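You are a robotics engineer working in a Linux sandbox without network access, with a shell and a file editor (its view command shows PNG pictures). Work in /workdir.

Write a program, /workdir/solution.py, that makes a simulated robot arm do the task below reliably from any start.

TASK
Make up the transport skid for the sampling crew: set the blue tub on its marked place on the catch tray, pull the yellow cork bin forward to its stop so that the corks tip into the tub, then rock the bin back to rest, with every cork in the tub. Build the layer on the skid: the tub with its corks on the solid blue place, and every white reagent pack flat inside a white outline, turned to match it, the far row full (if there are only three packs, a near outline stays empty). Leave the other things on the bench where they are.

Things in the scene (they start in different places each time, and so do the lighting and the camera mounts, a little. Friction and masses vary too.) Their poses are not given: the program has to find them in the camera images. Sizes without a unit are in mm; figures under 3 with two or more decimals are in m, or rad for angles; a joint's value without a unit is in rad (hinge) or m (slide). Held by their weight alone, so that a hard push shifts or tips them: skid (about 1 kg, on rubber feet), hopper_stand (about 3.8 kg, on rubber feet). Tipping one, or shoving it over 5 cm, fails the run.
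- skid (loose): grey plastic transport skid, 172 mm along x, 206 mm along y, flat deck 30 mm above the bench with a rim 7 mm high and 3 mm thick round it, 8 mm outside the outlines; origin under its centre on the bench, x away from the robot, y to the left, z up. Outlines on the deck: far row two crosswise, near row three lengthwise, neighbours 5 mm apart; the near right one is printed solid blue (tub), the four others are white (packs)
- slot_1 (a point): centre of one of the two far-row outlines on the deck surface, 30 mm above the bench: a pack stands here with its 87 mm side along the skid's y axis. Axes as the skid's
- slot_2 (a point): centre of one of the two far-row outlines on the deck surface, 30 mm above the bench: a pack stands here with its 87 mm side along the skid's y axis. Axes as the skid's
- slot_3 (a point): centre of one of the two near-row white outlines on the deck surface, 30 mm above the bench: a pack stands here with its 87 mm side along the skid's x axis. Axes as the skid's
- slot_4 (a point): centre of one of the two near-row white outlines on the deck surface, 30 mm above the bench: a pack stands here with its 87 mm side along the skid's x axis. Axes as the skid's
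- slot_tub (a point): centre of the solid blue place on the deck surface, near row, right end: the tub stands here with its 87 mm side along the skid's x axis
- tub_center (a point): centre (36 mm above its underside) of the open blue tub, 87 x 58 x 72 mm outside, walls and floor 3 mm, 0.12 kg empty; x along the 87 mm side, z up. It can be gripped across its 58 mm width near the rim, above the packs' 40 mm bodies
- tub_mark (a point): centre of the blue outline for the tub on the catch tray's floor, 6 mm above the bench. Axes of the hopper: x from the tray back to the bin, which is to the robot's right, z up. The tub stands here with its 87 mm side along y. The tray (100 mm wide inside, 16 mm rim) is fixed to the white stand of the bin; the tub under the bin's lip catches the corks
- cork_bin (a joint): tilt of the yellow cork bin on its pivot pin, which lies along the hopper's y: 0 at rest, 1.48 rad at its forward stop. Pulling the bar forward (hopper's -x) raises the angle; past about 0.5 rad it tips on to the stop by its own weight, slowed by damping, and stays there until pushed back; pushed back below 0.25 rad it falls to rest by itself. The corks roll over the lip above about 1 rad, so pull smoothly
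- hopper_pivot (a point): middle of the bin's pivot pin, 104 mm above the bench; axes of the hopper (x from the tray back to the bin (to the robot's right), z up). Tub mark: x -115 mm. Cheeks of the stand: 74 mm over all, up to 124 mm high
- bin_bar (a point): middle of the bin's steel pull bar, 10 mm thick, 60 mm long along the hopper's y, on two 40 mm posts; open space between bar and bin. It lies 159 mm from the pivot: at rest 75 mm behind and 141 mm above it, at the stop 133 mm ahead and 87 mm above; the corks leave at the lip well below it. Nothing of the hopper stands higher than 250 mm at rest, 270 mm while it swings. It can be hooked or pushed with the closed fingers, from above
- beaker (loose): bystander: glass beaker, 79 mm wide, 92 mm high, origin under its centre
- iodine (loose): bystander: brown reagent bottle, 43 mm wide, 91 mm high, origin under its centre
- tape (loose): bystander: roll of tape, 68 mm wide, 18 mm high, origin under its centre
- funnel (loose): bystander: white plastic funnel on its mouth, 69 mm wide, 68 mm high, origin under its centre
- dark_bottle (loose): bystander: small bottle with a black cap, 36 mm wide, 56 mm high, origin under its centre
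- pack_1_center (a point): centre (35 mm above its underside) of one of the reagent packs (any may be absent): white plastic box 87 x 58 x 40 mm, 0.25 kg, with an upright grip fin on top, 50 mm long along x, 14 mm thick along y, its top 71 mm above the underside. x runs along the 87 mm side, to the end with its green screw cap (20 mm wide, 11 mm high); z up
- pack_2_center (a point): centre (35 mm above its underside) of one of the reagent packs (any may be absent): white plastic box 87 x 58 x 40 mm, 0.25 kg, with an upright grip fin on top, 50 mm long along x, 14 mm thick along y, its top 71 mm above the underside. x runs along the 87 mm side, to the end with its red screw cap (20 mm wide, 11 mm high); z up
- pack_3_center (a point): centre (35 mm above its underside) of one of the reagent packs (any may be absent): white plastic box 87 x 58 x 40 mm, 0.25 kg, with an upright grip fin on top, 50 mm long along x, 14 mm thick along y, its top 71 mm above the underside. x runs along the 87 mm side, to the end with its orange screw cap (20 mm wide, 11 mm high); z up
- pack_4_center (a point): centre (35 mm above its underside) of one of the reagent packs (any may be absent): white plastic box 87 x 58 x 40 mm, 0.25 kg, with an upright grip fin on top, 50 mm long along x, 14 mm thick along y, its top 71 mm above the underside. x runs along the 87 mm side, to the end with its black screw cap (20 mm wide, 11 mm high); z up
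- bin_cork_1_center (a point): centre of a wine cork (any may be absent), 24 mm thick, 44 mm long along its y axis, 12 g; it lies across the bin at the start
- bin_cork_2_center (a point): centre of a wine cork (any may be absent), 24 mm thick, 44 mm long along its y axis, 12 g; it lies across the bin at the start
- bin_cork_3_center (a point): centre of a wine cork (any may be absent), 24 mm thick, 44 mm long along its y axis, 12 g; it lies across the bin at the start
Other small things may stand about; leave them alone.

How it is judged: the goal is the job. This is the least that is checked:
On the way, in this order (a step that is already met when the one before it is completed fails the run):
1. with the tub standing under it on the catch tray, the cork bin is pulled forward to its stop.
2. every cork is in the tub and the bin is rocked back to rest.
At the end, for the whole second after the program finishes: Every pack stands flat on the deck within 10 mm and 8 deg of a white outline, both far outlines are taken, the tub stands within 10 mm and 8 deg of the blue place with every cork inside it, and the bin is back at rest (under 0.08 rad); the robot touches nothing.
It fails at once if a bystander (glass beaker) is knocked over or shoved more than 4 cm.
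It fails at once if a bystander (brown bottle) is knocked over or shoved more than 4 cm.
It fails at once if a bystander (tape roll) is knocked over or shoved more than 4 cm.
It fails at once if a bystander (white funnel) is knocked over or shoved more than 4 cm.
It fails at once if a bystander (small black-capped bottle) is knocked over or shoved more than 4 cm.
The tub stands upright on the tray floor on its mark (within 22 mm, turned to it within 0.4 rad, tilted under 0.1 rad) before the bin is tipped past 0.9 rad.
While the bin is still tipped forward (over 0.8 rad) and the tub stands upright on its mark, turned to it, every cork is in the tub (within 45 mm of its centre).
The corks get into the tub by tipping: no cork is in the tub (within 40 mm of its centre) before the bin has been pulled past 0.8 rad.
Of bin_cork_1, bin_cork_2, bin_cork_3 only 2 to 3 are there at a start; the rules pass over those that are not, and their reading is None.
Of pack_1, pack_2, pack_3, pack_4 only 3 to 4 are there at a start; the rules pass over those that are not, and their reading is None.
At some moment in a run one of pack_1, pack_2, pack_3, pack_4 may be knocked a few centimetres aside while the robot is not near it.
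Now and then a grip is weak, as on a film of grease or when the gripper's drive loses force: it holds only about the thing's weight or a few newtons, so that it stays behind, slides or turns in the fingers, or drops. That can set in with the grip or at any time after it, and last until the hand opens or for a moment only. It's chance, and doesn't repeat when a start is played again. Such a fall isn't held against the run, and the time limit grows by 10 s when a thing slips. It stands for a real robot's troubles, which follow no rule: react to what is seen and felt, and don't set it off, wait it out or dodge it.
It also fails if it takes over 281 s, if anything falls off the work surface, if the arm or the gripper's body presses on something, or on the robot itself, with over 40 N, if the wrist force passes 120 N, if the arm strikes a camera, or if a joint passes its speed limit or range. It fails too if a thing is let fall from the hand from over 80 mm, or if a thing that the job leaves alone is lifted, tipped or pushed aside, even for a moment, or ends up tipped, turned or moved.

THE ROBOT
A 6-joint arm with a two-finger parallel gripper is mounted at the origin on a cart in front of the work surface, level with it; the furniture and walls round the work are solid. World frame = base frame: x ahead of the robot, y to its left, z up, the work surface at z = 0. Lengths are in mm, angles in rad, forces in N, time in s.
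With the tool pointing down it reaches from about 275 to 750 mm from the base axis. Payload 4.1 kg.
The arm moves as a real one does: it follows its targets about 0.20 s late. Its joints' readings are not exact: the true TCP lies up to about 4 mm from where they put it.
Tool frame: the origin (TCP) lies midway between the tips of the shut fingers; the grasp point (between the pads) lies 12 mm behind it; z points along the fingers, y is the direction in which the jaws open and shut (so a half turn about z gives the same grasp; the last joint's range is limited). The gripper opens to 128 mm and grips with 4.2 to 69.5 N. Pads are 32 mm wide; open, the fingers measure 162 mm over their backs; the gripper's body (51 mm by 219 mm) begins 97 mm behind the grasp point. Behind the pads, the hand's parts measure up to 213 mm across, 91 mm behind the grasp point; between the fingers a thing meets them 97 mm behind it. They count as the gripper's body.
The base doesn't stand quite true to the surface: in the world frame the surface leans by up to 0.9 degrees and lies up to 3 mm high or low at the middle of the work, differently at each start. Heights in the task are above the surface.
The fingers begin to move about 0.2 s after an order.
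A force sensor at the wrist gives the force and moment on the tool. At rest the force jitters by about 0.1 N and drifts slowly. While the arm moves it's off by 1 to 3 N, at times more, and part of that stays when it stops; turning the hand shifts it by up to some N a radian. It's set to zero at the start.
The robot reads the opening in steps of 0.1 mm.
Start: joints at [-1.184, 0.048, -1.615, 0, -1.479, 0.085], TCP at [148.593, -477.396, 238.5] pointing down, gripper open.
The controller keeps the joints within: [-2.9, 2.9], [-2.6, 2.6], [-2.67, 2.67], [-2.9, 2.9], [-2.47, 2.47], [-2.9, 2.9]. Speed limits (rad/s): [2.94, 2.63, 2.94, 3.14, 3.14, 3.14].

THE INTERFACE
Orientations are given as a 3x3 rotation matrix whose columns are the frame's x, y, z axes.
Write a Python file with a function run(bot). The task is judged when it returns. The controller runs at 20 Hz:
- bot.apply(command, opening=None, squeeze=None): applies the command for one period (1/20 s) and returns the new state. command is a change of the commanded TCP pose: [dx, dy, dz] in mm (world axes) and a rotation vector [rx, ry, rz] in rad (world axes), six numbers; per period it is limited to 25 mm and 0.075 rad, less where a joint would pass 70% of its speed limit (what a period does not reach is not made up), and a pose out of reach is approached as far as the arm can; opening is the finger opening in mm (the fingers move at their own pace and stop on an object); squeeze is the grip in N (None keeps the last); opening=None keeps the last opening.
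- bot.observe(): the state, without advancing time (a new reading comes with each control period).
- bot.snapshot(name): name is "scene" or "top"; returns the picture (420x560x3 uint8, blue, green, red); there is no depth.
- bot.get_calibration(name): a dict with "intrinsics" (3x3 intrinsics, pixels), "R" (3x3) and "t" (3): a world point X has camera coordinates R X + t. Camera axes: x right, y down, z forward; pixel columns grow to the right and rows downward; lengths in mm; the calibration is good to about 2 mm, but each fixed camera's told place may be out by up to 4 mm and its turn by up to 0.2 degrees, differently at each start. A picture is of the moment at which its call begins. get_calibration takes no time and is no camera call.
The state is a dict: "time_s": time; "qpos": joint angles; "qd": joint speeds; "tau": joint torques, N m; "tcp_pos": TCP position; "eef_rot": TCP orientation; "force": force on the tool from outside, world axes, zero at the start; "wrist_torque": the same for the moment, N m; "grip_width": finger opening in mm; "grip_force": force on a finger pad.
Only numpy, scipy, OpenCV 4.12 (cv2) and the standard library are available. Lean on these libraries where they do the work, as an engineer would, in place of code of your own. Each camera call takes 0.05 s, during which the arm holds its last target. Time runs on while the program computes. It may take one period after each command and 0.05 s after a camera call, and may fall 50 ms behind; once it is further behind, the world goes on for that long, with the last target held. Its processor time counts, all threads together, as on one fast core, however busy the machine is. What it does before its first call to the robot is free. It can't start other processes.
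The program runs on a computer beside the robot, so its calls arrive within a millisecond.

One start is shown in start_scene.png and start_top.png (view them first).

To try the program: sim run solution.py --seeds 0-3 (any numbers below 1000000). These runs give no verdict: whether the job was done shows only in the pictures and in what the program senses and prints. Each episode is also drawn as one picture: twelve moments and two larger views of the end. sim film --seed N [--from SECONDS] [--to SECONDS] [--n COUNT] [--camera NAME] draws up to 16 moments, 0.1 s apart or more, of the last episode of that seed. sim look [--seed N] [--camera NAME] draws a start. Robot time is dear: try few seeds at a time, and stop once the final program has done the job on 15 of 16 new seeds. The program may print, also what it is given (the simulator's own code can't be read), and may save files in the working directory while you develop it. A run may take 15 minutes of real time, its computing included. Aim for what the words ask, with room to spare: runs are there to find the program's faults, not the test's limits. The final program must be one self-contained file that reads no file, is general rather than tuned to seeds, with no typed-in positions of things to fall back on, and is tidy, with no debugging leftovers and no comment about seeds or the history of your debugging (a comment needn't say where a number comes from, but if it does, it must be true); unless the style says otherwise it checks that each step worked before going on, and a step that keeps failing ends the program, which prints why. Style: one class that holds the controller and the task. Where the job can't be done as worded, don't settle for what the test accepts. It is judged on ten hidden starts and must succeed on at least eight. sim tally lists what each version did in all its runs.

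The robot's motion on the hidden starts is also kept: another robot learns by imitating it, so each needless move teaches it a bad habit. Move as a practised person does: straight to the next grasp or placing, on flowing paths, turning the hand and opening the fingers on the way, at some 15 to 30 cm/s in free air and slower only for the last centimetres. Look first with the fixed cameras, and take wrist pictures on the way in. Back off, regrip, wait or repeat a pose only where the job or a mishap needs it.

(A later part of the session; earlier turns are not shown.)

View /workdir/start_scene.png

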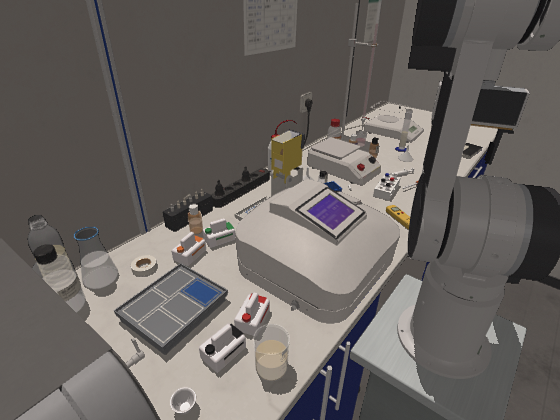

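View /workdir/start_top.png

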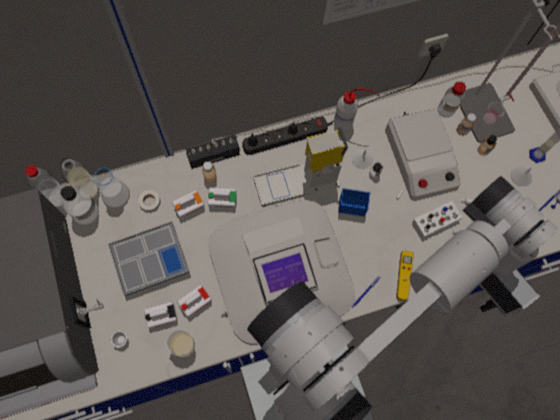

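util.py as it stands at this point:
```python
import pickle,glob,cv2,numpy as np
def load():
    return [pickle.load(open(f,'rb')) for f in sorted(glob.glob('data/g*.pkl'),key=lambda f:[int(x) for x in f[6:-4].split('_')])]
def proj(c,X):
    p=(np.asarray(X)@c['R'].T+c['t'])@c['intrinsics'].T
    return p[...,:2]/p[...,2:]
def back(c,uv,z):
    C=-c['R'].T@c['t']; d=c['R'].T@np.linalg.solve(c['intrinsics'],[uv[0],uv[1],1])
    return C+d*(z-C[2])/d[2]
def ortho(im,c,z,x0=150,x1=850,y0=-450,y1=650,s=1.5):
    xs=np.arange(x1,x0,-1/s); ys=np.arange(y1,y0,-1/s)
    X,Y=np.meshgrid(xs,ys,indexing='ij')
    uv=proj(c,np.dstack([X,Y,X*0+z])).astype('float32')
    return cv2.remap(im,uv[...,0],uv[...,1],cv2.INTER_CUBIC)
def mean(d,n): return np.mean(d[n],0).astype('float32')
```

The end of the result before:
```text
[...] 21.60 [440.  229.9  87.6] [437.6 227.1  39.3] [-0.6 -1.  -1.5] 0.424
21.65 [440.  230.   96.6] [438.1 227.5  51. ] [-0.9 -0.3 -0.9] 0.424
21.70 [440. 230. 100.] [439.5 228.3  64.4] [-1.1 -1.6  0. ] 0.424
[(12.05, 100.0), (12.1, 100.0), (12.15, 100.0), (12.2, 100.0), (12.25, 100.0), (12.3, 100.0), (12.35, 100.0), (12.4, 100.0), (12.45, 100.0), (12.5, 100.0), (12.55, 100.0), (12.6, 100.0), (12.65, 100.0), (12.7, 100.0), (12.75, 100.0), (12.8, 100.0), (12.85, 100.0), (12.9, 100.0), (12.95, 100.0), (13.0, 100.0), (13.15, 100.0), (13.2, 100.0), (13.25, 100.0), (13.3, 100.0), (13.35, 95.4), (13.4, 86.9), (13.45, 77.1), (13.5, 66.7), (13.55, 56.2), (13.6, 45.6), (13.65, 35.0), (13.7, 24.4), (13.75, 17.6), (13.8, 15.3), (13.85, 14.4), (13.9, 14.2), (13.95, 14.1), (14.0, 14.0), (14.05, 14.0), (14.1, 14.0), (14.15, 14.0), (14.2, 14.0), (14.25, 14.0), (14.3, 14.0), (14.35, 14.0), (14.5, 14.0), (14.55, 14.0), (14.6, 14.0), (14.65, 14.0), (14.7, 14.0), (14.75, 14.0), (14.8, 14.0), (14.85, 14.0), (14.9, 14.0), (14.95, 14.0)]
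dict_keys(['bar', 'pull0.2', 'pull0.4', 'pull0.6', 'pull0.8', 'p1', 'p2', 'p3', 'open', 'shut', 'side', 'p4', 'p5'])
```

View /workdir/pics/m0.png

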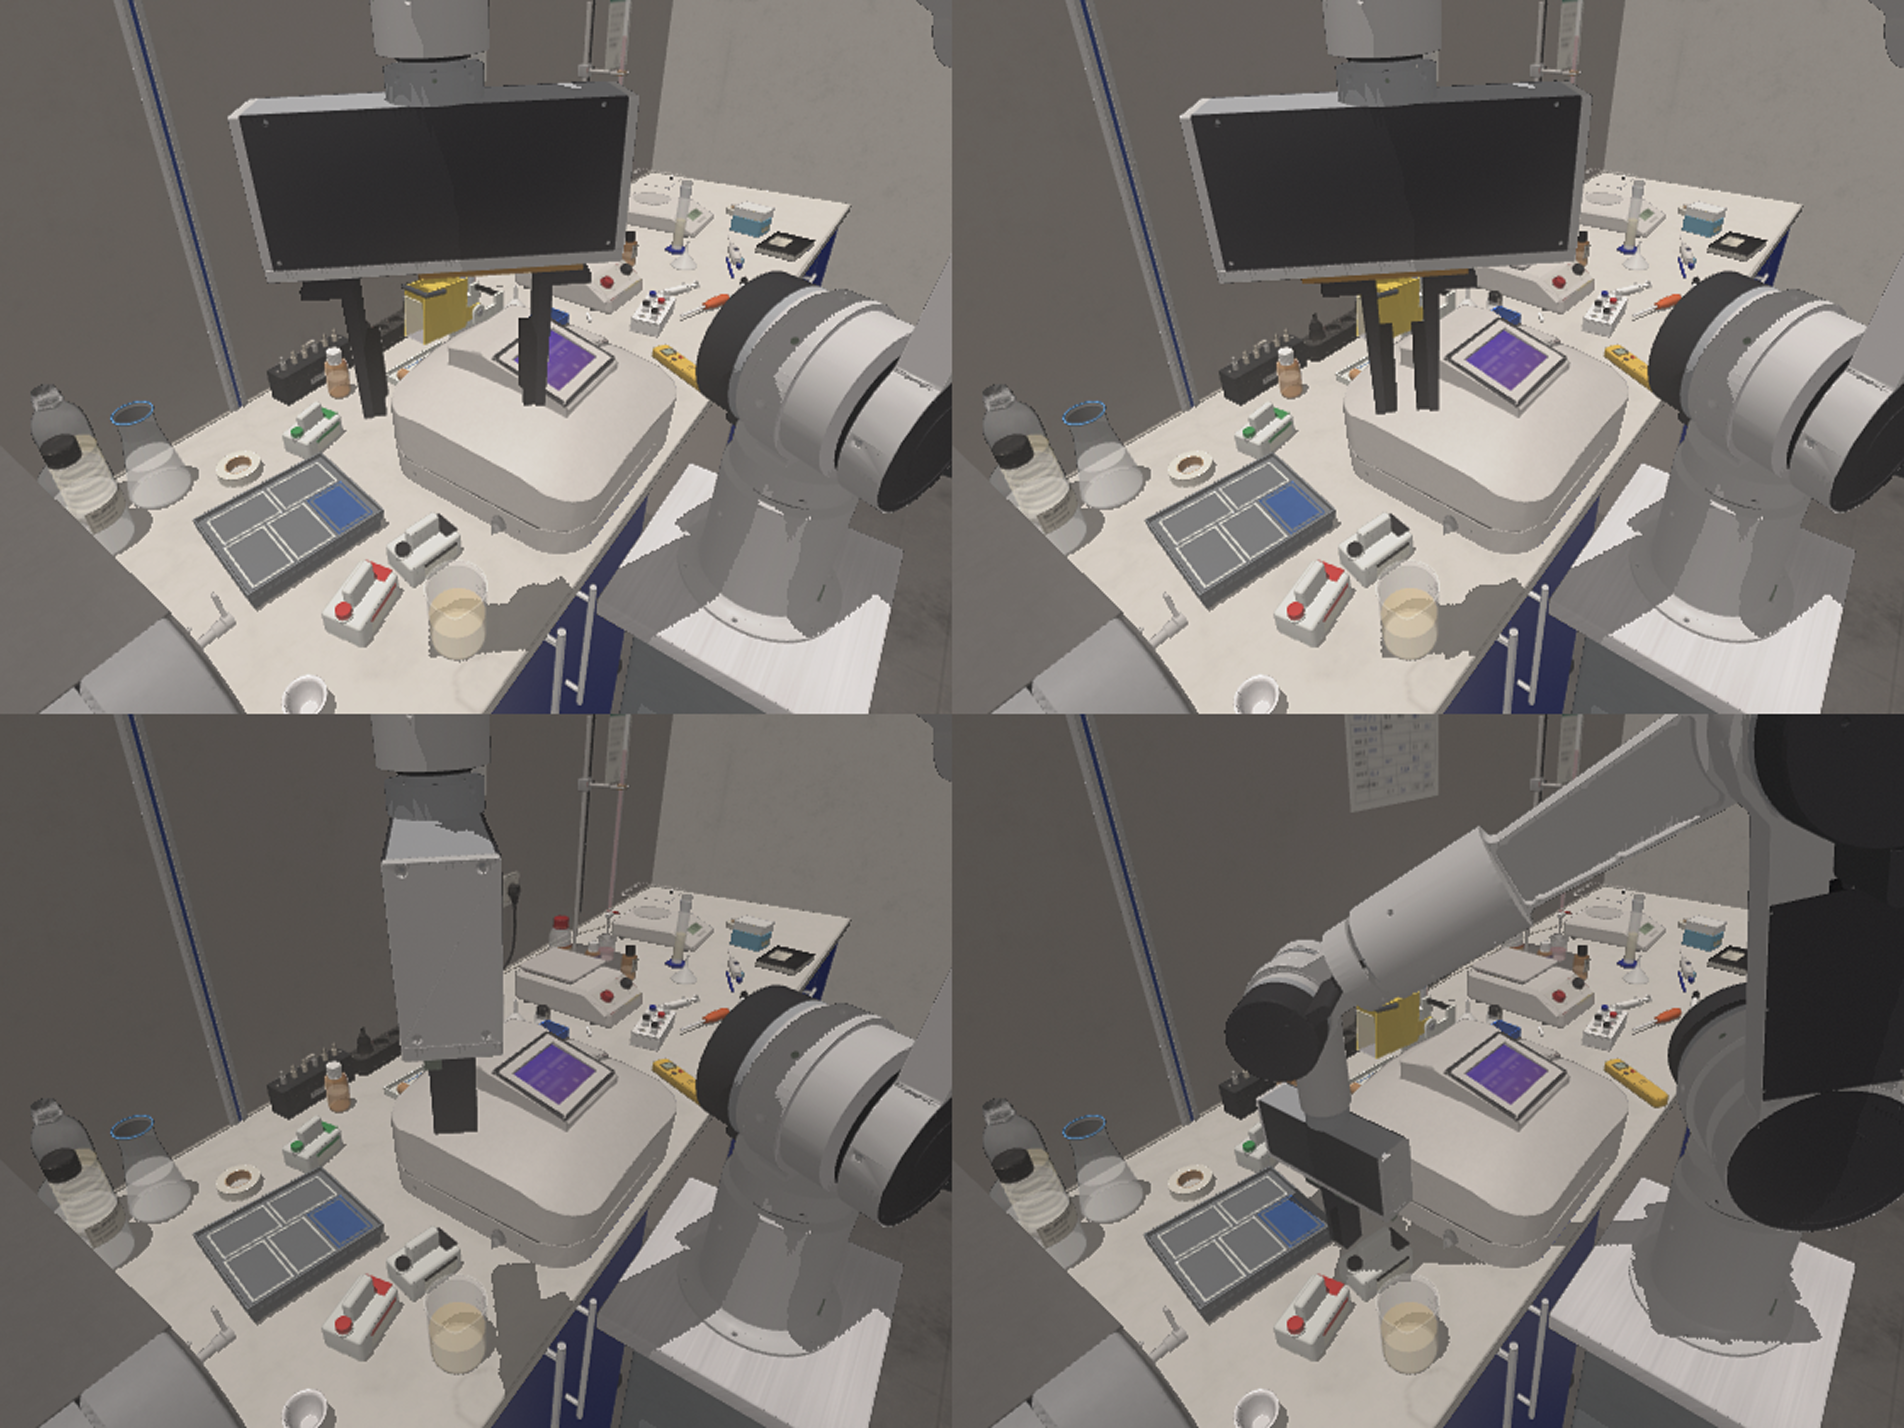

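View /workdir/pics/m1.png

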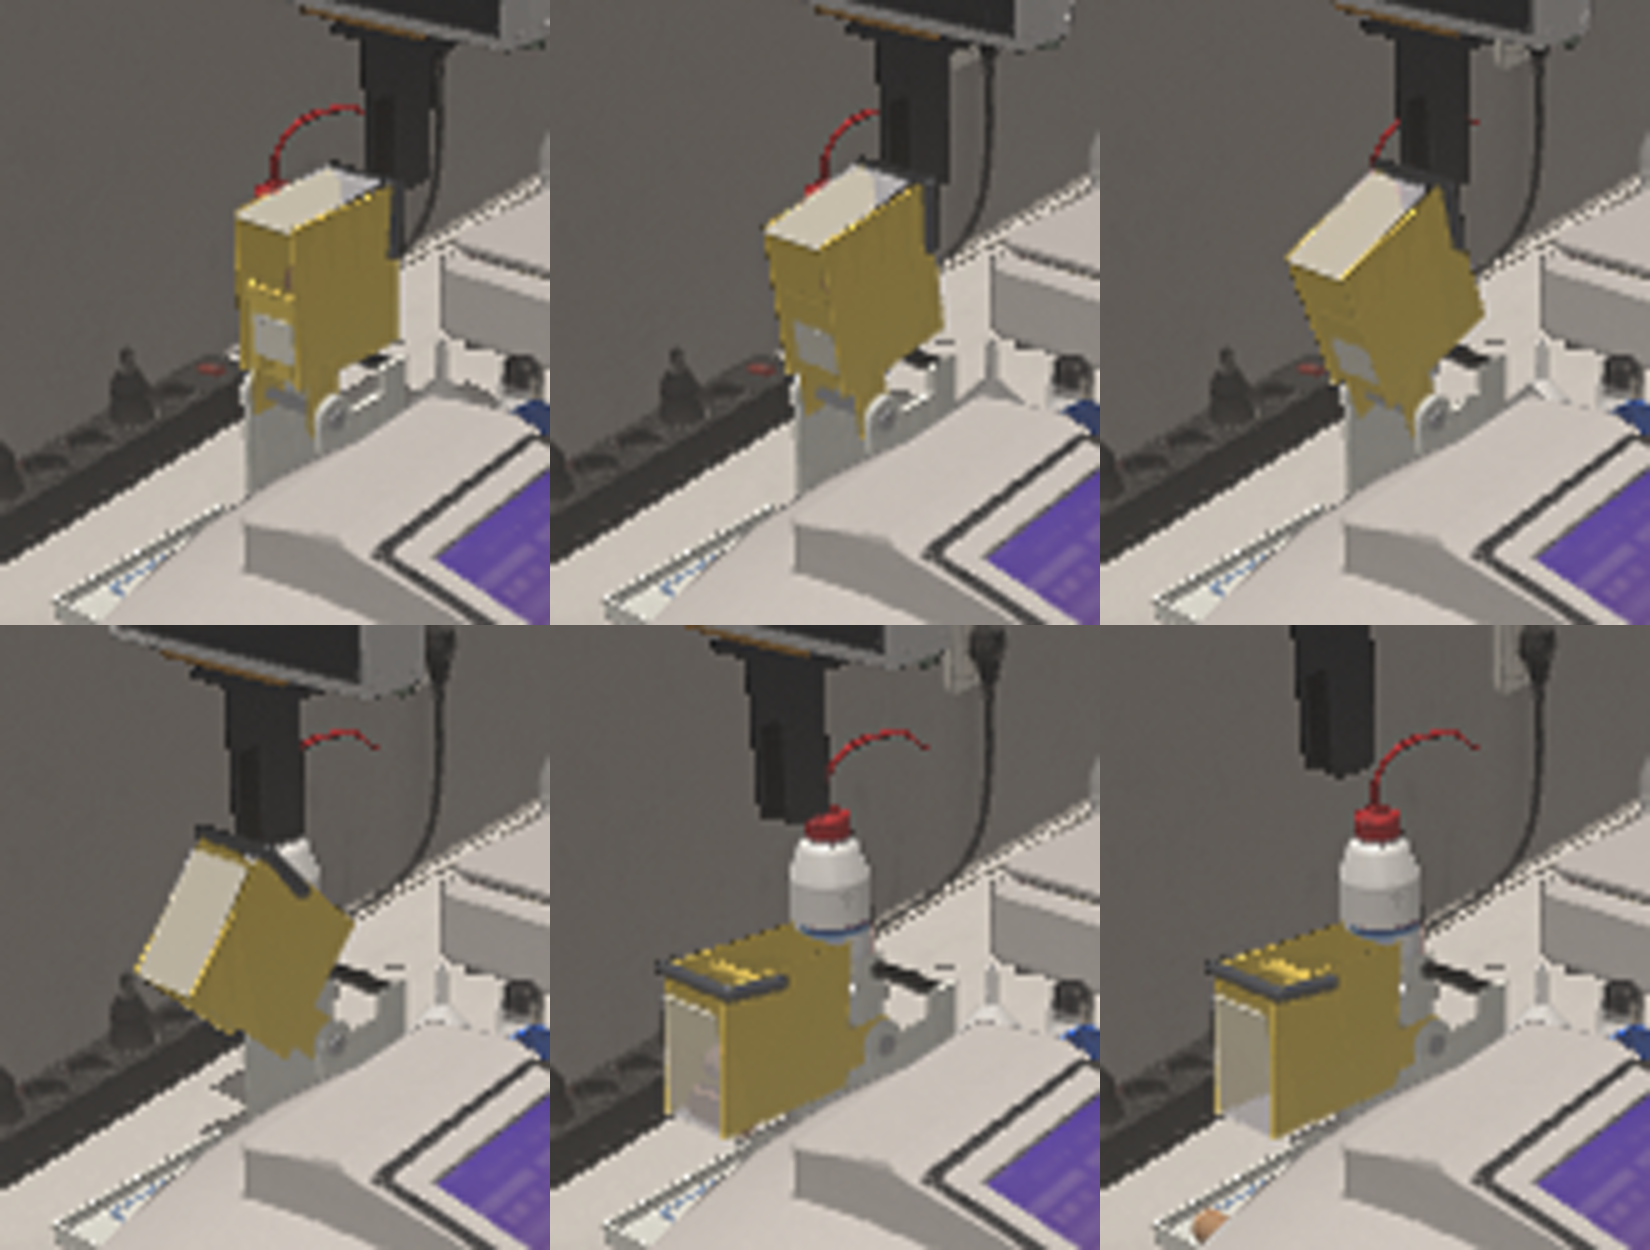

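```bash
cd /workdir; cat > meas.py <<'E'
from util import *
D=load(); d=D[0]; c=d['scene_cal']; C=-c['R'].T@c['t']
f=lambda uv:(np.array(uv)+.5)/3-.5
print('base',[back(c,f(p),0).round() for p in ((730,858),(840,915),(940,962))])
for y in (146,140):
  for p in ((730,778),(840,835),(940,880),(695,715)):
    v=back(c,f(p),0)-C; print(y,(C+v*(y-C[1])/v[1]).round())
v=back(c,f((795,643)),0)-C; print('hump foot',(C+v*(43-C[1])/v[1]).round())
ims=[]
for n in ('scene','top'):
  ims.append(ortho(mean(d,n),d[n+'_cal'],30,435,675,185,445,s=3.2))
a=np.hstack(ims)
ims=[]
for z in (40,51,71):
  ims.append(np.hstack([ortho(mean(d,n),d[n+'_cal'],z,320,425,160,420,s=3.2) for n in ('scene','top')]))
cv2.imwrite('pics/m0.png',np.vstack([a]+ims).clip(0,255).astype('uint8'))
for d in D:
  im=mean(d,'top'); w=np.median(im[150:340,100:420].reshape(-1,3),0); s=mean(d,'scene'); print(w.round(),np.median(s[200:400,130:380].reshape(-1,3),0).round())
E
python3 meas.py
```

View /workdir/pics/m0.png

```text
base [array([471., 143.,   0.]), array([352., 139.,   0.]), array([258., 131.,   0.])]
146 [458. 146. 102.]
146 [344. 146. 101.]
146 [252. 146. 107.]
146 [491. 146. 153.]
140 [464. 140.  94.]
140 [348. 140.  94.]
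140 [256. 140. 100.]
140 [498. 140. 146.]
hump foot [467.  43. 177.]
[145. 153. 159.] [158. 165. 173.]
[150. 159. 166.] [148. 157. 164.]
[147. 152. 158.] [160. 166. 174.]
[157. 158. 160.] [168. 176. 184.]
[156. 157. 159.] [160. 161. 168.]
[136. 136. 140.] [166. 174. 184.]
[138. 143. 147.] [163. 176. 184.]
[153. 157. 161.] [159. 163. 171.]
[153. 158. 160.] [158. 176. 192.]
[146. 155. 164.] [134. 143. 155.]
[143. 149. 155.] [122. 128. 136.]
```

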